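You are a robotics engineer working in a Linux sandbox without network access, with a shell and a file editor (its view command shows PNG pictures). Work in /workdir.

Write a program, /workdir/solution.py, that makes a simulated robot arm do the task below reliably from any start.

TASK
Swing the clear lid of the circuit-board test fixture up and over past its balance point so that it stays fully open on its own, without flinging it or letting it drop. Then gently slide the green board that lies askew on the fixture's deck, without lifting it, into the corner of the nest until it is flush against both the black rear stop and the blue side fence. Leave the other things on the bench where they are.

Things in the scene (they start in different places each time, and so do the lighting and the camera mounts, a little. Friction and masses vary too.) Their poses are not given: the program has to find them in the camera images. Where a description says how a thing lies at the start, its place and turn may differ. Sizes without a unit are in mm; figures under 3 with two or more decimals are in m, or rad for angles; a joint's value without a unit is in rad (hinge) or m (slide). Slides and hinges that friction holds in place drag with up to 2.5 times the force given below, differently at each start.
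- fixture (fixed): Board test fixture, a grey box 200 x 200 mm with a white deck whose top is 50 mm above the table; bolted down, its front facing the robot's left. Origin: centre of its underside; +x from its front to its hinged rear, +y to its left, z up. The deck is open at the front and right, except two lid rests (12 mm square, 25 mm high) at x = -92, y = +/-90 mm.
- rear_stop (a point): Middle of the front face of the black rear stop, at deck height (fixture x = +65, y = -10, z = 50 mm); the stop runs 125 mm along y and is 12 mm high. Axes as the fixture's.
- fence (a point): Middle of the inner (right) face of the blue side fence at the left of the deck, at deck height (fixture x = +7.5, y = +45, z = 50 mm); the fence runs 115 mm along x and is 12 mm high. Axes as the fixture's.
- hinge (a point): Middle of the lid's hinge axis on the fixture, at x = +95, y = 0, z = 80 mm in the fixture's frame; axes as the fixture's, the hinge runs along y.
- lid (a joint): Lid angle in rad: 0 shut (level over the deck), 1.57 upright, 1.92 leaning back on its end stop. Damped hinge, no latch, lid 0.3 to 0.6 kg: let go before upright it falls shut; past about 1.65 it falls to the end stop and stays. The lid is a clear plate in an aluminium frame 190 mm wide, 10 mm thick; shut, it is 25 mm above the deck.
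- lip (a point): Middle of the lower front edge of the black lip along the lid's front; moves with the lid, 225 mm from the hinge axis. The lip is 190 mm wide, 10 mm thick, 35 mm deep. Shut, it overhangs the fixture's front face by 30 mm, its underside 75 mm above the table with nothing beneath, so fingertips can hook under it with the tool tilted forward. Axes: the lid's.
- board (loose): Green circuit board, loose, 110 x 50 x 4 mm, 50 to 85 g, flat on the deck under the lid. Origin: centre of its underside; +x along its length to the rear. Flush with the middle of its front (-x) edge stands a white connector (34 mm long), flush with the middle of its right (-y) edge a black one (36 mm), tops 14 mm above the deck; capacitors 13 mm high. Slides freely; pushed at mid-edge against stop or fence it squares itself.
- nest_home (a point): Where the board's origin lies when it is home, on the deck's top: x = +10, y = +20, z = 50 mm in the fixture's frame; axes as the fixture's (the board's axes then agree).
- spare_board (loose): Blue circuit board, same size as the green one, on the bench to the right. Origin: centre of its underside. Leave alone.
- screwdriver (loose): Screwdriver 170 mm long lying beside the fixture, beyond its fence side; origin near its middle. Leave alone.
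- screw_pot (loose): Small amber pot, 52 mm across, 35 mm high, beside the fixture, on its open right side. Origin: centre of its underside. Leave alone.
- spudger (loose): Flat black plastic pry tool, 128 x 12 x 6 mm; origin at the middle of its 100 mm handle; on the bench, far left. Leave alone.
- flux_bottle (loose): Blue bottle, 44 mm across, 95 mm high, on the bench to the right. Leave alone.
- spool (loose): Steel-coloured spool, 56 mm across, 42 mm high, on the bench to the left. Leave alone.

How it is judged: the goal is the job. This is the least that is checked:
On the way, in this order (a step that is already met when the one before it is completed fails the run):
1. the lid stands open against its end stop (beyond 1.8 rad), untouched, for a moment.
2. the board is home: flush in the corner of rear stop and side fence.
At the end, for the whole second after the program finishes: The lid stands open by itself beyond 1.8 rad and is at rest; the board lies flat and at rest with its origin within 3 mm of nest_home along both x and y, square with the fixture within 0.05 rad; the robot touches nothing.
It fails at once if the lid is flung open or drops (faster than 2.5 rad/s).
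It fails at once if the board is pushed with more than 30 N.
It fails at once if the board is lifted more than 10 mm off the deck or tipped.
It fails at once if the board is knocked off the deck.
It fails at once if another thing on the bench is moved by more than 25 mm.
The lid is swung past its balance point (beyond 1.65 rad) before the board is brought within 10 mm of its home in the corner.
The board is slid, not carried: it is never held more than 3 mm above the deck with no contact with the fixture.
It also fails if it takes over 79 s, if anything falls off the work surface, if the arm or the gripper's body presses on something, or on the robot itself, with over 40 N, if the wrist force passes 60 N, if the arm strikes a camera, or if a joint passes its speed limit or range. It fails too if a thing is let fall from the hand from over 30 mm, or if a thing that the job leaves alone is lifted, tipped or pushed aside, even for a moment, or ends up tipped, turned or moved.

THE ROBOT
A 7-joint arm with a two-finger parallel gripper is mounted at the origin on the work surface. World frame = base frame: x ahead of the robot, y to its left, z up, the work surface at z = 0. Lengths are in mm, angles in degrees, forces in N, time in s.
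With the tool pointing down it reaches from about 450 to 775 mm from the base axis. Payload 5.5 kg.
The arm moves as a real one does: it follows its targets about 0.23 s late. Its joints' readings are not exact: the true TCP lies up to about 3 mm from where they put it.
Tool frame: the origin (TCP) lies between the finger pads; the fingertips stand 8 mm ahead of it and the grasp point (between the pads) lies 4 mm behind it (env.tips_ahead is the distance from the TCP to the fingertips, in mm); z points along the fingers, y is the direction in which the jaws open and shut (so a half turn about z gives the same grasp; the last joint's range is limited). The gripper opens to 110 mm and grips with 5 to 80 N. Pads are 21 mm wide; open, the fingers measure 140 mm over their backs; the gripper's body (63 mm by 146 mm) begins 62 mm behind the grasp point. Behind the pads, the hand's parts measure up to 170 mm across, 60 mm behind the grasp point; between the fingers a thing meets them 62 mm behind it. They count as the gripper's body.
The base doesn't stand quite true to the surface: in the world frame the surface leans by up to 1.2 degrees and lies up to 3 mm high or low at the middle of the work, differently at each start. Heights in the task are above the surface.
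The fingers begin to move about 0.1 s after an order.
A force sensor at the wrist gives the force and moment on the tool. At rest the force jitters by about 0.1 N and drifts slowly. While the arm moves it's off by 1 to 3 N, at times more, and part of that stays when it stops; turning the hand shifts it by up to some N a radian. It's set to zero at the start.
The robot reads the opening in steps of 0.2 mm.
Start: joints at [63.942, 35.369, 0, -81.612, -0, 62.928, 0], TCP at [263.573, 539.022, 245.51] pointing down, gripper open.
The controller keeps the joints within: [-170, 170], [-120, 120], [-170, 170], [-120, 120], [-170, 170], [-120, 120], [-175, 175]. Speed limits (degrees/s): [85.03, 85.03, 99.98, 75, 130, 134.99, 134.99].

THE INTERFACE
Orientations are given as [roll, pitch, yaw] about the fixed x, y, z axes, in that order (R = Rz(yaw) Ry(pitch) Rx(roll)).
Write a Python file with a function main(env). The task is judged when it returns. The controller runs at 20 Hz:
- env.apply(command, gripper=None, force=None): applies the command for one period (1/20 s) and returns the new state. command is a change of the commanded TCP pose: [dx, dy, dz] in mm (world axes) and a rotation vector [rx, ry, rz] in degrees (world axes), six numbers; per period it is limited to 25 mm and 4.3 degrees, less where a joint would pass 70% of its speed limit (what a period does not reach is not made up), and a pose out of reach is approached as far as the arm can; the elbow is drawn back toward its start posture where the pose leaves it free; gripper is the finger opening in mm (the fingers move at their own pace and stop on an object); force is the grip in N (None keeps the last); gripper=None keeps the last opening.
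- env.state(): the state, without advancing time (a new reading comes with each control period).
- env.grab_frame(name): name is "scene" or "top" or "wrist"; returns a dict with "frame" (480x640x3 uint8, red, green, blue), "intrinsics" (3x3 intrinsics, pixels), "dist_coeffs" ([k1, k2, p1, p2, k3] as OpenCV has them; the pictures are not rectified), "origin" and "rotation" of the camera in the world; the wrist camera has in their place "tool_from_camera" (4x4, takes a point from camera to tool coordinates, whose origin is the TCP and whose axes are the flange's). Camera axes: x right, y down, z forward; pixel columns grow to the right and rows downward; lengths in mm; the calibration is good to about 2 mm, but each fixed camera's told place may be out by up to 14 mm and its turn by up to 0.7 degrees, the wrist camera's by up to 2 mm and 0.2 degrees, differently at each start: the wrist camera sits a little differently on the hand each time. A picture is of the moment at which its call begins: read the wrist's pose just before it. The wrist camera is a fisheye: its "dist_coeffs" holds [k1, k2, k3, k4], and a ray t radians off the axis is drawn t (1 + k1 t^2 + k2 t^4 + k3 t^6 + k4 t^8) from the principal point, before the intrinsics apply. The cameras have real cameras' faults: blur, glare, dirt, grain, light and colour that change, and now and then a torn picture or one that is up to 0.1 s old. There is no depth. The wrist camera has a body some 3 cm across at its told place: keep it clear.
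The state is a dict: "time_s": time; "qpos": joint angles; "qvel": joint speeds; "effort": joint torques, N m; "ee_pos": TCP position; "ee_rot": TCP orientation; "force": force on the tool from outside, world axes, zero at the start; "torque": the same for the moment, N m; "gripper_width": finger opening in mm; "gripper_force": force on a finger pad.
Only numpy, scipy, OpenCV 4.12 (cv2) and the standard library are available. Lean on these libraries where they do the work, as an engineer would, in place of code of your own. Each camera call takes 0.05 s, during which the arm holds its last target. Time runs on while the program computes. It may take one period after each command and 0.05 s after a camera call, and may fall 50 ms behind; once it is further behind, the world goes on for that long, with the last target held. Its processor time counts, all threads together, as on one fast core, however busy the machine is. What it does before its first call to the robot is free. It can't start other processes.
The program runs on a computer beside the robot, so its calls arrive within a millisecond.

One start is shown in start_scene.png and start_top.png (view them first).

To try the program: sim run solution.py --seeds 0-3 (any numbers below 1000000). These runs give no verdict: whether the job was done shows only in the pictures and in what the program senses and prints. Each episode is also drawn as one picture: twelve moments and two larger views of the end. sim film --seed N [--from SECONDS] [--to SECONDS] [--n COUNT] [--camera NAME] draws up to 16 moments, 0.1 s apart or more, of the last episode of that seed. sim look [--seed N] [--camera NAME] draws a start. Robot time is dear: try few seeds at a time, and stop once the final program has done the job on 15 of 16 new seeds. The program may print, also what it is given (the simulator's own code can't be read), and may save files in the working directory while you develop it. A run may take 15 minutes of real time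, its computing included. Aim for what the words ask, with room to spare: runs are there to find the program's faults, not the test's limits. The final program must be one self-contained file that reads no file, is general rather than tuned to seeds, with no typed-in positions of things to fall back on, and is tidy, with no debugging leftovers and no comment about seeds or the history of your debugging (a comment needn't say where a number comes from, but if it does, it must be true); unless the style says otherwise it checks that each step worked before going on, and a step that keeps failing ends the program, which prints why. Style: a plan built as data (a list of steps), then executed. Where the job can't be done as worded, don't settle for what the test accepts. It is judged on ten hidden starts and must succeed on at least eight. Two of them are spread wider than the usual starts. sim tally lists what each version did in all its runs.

View /workdir/start_scene.png

View /workdir/start_top.png

```bash
cd /workdir; ls -la; sim --help; sim run --help; sim look --help; sim film --help; nproc; python3 -c "import cv2,scipy;print(cv2.__version__,scipy.__version__)"
```

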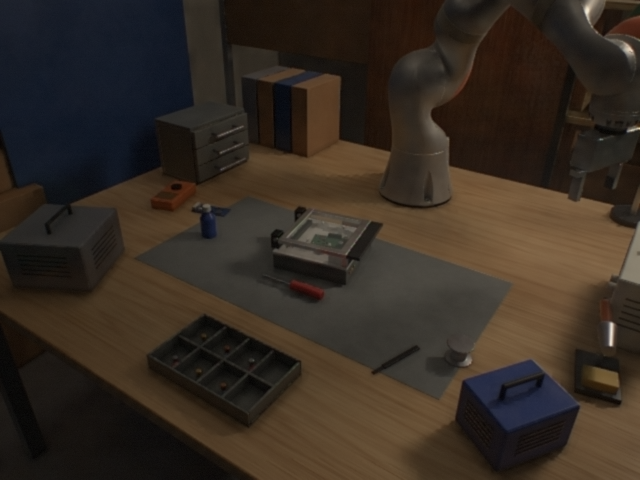

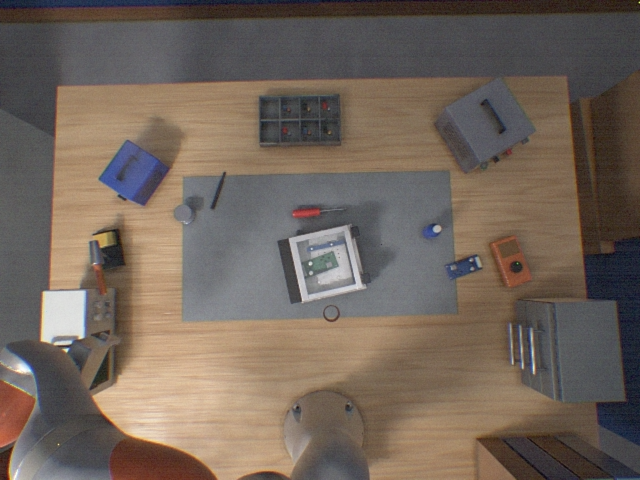

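```text
total 780
drwxr-xr-x  3 agent agent   4096 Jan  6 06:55 .
drwxr-xr-x 23 root  root    4096 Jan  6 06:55 ..
drwxr-xr-x  2 agent agent   4096 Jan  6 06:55 pics
-rw-r--r--  1 agent agent 324399 Jan  1  1970 start_scene.png
-rw-r--r--  1 agent agent 457430 Jan  1  1970 start_top.png
usage: sim [-h] {run,look,film,tally} ...

positional arguments:
  {run,look,film,tally}

options:
  -h, --help            show this help message and exit
usage: sim run [-h] [--seeds SEEDS] [--film] program

positional arguments:
  program

options:
  -h, --help     show this help message and exit
  --seeds SEEDS
  --film
usage: sim look [-h] [--seed SEED] [--camera CAMERA]

options:
  -h, --help       show this help message and exit
  --seed SEED
  --camera CAMERA
usage: sim film [-h] [--seed SEED] [--from START] [--to STOP] [--n N]
                [--camera CAMERA]

options:
  -h, --help       show this help message and exit
  --seed SEED
  --from START
  --to STOP
  --n N
  --camera CAMERA
4
4.12.0 1.16.1
```

```bash
cd /workdir; mkdir -p d; cat > probe.py <<'E'
import numpy as np, cv2, pickle, time
def main(env):
    s=env.state(); print(s, env.tips_ahead, [a for a in dir(env) if not a.startswith('_')])
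    out={'s':s}
    for n in ['scene','top','wrist']:
        f=env.grab_frame(n); out[n]=f
        print(n,{k:v for k,v in f.items() if k!='frame'})
    pickle.dump(out,open('d/p%d.pkl'%(time.time()*10%1e6),'wb'))
E
sim run probe.py --seeds 0; ls d pics; sim look --seed 1 --camera wrist; for i in 1 2 3 4 5 6; do sim look --seed $i --camera top; done
```

```text
seed 0: ran (1.45 s)
  peaks (forces smoothed over 0.04 s; joint_speed as a share of its limit): {'wrist_N': 0.04, 'joint_speed': 0.0}
  printed:
    {'time_s': 0.0, 'qpos': array([ 6.39407299e+01,  3.53679396e+01,  2.60440235e-03, -8.16115610e+01,
           -9.97608018e-06,  6.29244334e+01,  2.55364110e-03]), 'qvel': array([-0.21212366, -0.08187436, -0.20150248, -0.01282644,  0.11077918,
            0.32393525,  0.03351819]), 'effort': array([-3.44549356e-01, -6.03341268e+01, -6.92894873e-01,  2.45477643e+01,
           -6.63902826e-01,  3.82867939e-02,  1.25348418e-02]), 'ee_pos': array([263.57355888, 539.04743903, 245.52147409]), 'ee_rot': array([ 1.79998497e+02,  9.60659504e-02, -1.16059698e+02]), 'force': array([0., 0., 0.]), 'torque': array([-0.00146493, -0.00094757, -0.00220349]), 'gripper_force': 0.0, 'gripper_width': 110.432} 8.0 ['Unreachable', 'apply', 'grab_frame', 'state', 'tips_ahead']
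    scene {'intrinsics': array([[536.05,   0.  , 319.5 ],
           [  0.  , 536.05, 239.5 ],
           [  0.  ,   0.  ,   1.  ]]), 'dist_coeffs': array([0., 0., 0., 0., 0.]), 'origin': array([1481.86182137,  632.52500467,  801.08333659]), 'rotation': array([-122.55475961,   -1.36922525,  124.3940424 ])}
    top {'intrinsics': array([[391.97,   0.  , 324.31],
           [  0.  , 391.51, 243.04],
           [  0.  ,   0.  ,   1.  ]]), 'dist_coeffs': array([-5.293e-02,  5.821e-02,  7.000e-05,  2.400e-04, -1.911e-02]), 'origin': array([ 444.69385021,  -22.93956598, 1216.32470431]), 'rotation': array([-174.31343533,    0.55463781,  -90.74674967])}
    wrist {'intrinsics': array([[265.145,   0.   , 315.96 ],
           [  0.   , 265.475, 238.75 ],
           [  0.   ,   0.   ,   1.   ]]), 'dist_coeffs': array([-1.84e-02, -1.22e-03, -1.33e-03,  4.00e-05]), 'tool_from_camera': array([[-2.50772733e-06,  9.48946970e-01,  3.15435648e-01,
            -8.33796140e+01],
           [-9.99999715e-01, -2.40434945e-04,  7.15367103e-04,
             1.00791117e+01],
           [ 7.54687198e-04, -3.15435556e-01,  9.48946700e-01,
            -1.28901709e+02],
           [ 0.00000000e+00,  0.00000000e+00,  0.00000000e+00,
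             1.00000000e+00]])}
1 run
d:
p185715.pkl

pics:
picture: /workdir/pics/look_1.png
picture: /workdir/pics/look_2.png
picture: /workdir/pics/look_3.png
picture: /workdir/pics/look_4.png
picture: /workdir/pics/look_5.png
picture: /workdir/pics/look_6.png
picture: /workdir/pics/look_7.png
```

```bash
cd /workdir; python3 -c "
import cv2,numpy as np
ims=[cv2.imread(f'pics/look_{i}.png') for i in range(2,8)]
print(ims[0].shape)
cv2.imwrite('pics/m.png',np.vstack([np.hstack(ims[:3]),np.hstack(ims[3:])]))
im=cv2.imread('start_top.png');cv2.imwrite('pics/z.png',cv2.resize(im[190:330,250:400],None,fx=6,fy=6,interpolation=cv2.INTER_CUBIC))
im=cv2.imread('start_scene.png');cv2.imwrite('pics/z2.png',cv2.resize(im[180:310,250:400],None,fx=6,fy=6,interpolation=cv2.INTER_CUBIC))
"
```

View /workdir/pics/m.png

View /workdir/pics/look_1.png

View /workdir/pics/z.png

View /workdir/pics/z2.png

```text
(480, 640, 3)
```

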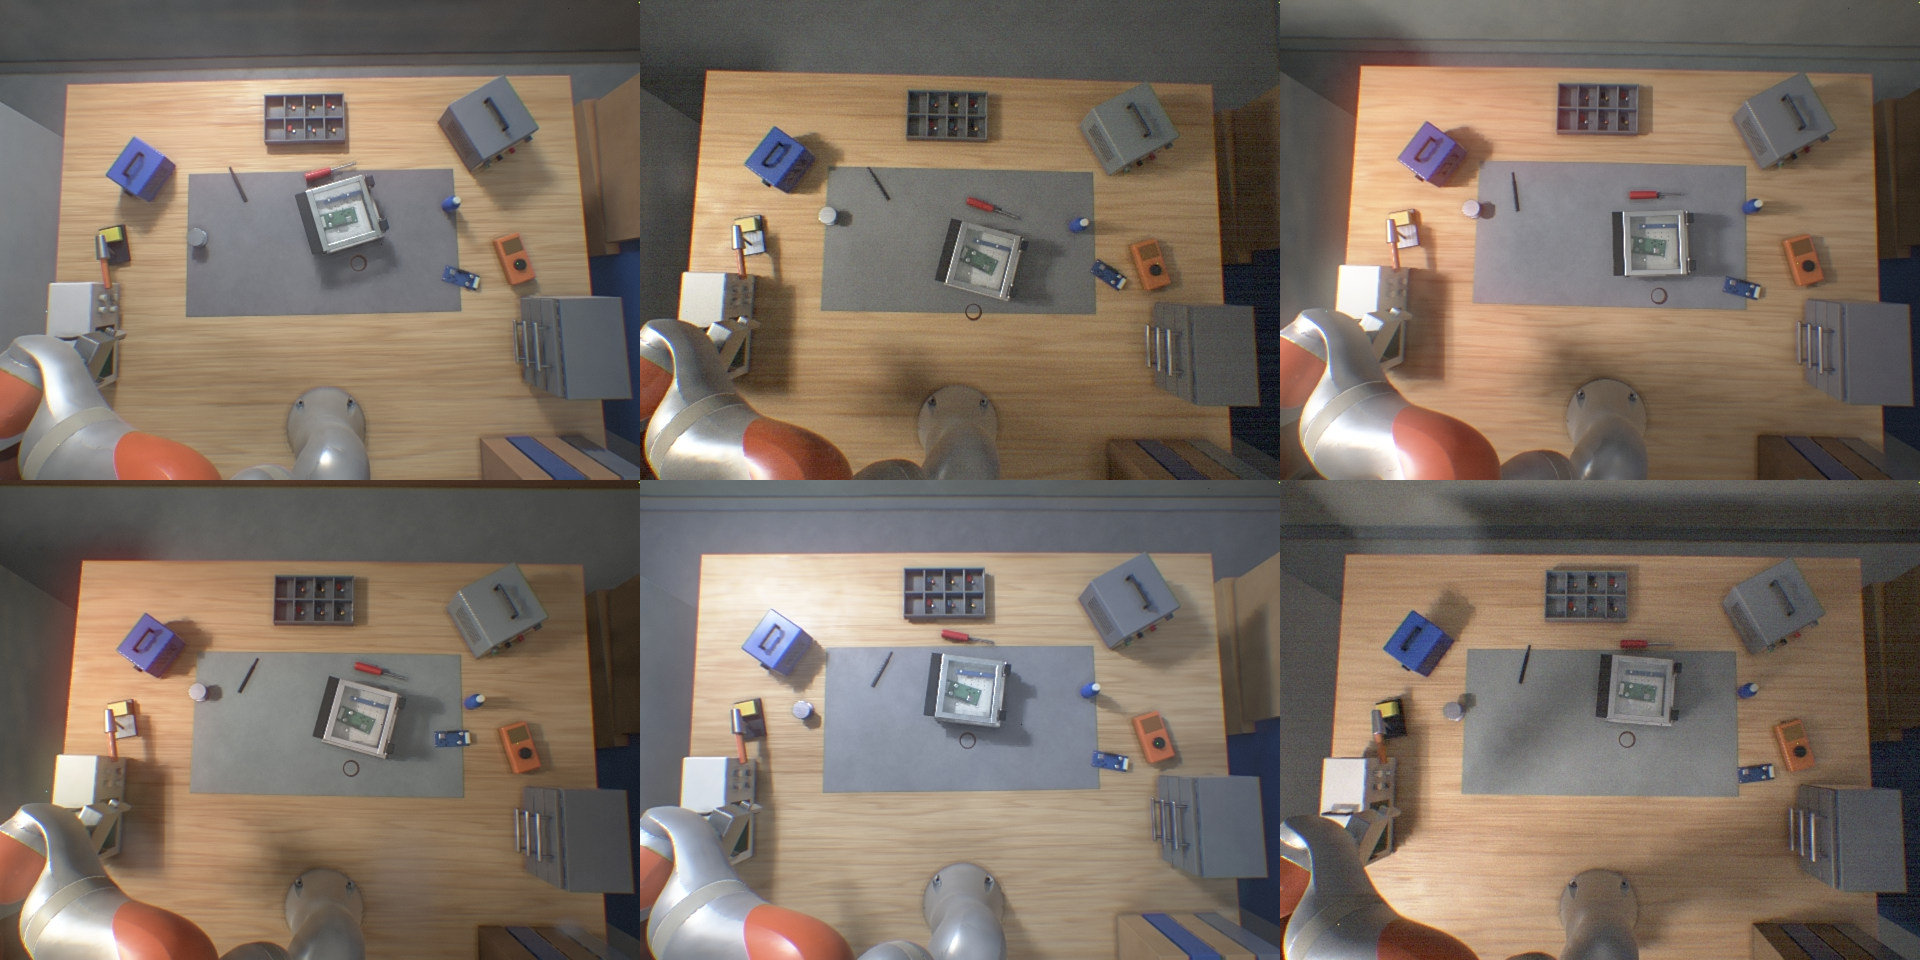

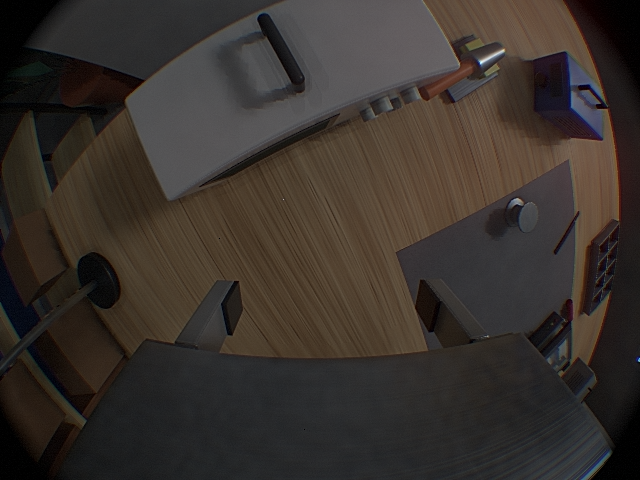

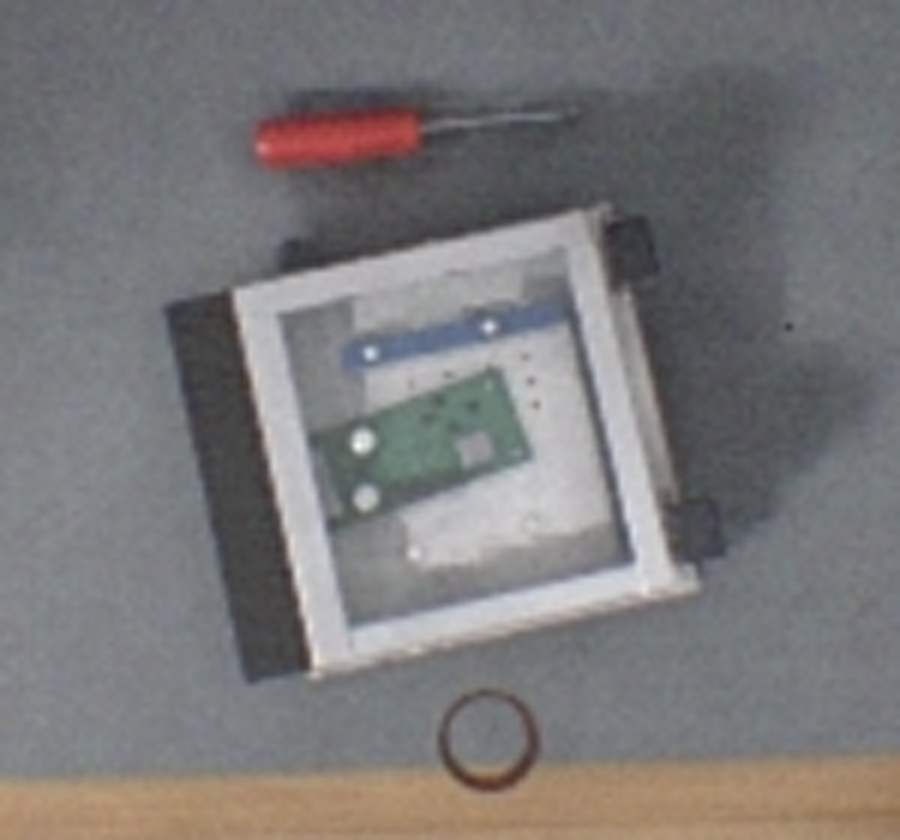

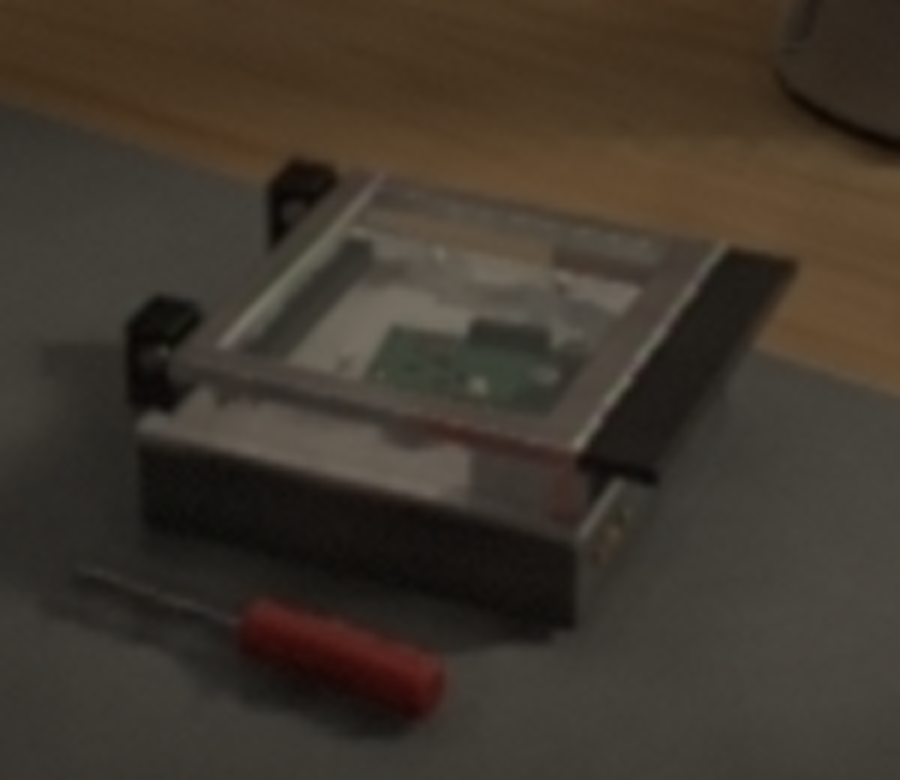

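```bash
cd /workdir; cat > probe.py <<'E'
import numpy as np, cv2, pickle, time
from scipy.spatial.transform import Rotation as Rot
def R(e): return Rot.from_euler('xyz',e,degrees=True)
def main(env):
    s=env.state(); out={'views':[],'log':[]}
    out['top']=[env.grab_frame('top') for _ in range(3)]; out['scene']=env.grab_frame('scene')
    f=out['top'][0]; im=cv2.GaussianBlur(f['frame'].astype(np.float32),(0,0),3)
    g=(im[...,1]-np.maximum(im[...,0],im[...,2]))[150:330,230:430]
    v,u=np.unravel_index(g.argmax(),g.shape); u+=230; v+=150
    n=cv2.undistortPoints(np.array([[[u,v]]],float),f['intrinsics'],f['dist_coeffs'])[0,0]
    d=R(f['rotation']).apply([*n,1]); c=f['origin']+d*(54-f['origin'][2])/d[2]; print(c)
    st={'p':s['ee_pos'].copy(),'R':R(s['ee_rot'])}
    def go(p,r,T):
        n=int(T*20); dp=p-st['p']; dr=(r*st['R'].inv()).as_rotvec(degrees=True)
        t=np.linspace(0,1,n+1); w=np.diff(3*t**2-2*t**3)
        for k in list(w)+[0]*14:
            s=env.apply(np.r_[dp*k,dr*k]); out['log'].append(s)
        st['p']=p;st['R']=r; print(s['time_s'],s['ee_pos']-p,s['qpos'].round(),s['force'].round(1))
    def snap():
        s=env.state(); out['views'].append((s,env.grab_frame('wrist')))
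    go(np.array([520,250,260.]),R([180,0,-155]),2.)
    go(np.array([max(c[0]-70,460),c[1],200.]),R([180,0,180]),2.); snap()
    go(np.array([max(c[0]-70,460),c[1],140.]),R([180,0,180]),1.); snap()
    go(np.array([max(c[0]-70,460),c[1]+130,140.]),R([180,0,180]),1.); snap()
    for i in range(30): env.apply(np.zeros(6),gripper=0)
    snap(); print(env.state()['gripper_width'])
    out['scene2']=env.grab_frame('scene')
    pickle.dump(out,open('d/a%d.pkl'%c[0],'wb'))
E
sim run probe.py --seeds 1-2; ls d
```

```text
seed 1: ran (12.05 s)
  peaks (forces smoothed over 0.04 s; joint_speed as a share of its limit): {'wrist_N': 1.15, 'joint_speed': 0.27}
  printed:
    [625.92553452 -31.82990395  54.        ]
    2.9 [-0.01207907  0.07394201  0.0063393 ] [ 31.  32.  -8. -85.   5.  63.  -3.] [-0.7  0.1 -0.2]
    5.6 [0.00194434 0.05305987 0.01447128] [  3.  34.  -8. -92.   6.  54.  -7.] [-0.9  0.2  0.2]
    7.35 [0.04025284 0.0263025  0.06419202] [ -0.  39.  -4. -94.   3.  47.  -6.] [-0.8 -0.1  0.1]
    9.1 [ 0.02193309 -0.06283874  0.01826127] [ 11.  40.  -2. -92.   2.  48.   9.] [-1. -0.  0.]
    0.448
seed 2: ran (12.05 s)
  peaks (forces smoothed over 0.04 s; joint_speed as a share of its limit): {'wrist_N': 1.14, 'joint_speed': 0.27}
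  printed:
    [513.55911719 -58.90223603  54.        ]
    2.9 [ 0.00258381  0.04037928 -0.00152009] [ 31.  32.  -8. -85.   5.  63.  -3.] [-0.2 -0.2 -0.1]
    5.6 [0.0495315  0.04363649 0.03871354] [   2.   24.  -12. -109.    6.   48.  -13.] [-0.4 -0.1  0.1]
    7.35 [0.04869256 0.00461731 0.03823622] [  -1.   30.   -7. -111.    6.   40.  -12.] [-0.4 -0.2  0.2]
    9.1 [ 0.03231553 -0.08867993  0.0146638 ] [  13.   30.   -5. -110.    4.   40.    5.] [-0.1 -0.4 -0.1]
    0.448
seed 1 drawn, picture: /workdir/pics/film_3_1.png
seed 2 drawn, picture: /workdir/pics/film_3_2.png
2 run
a513.pkl
a625.pkl
p185715.pkl
```

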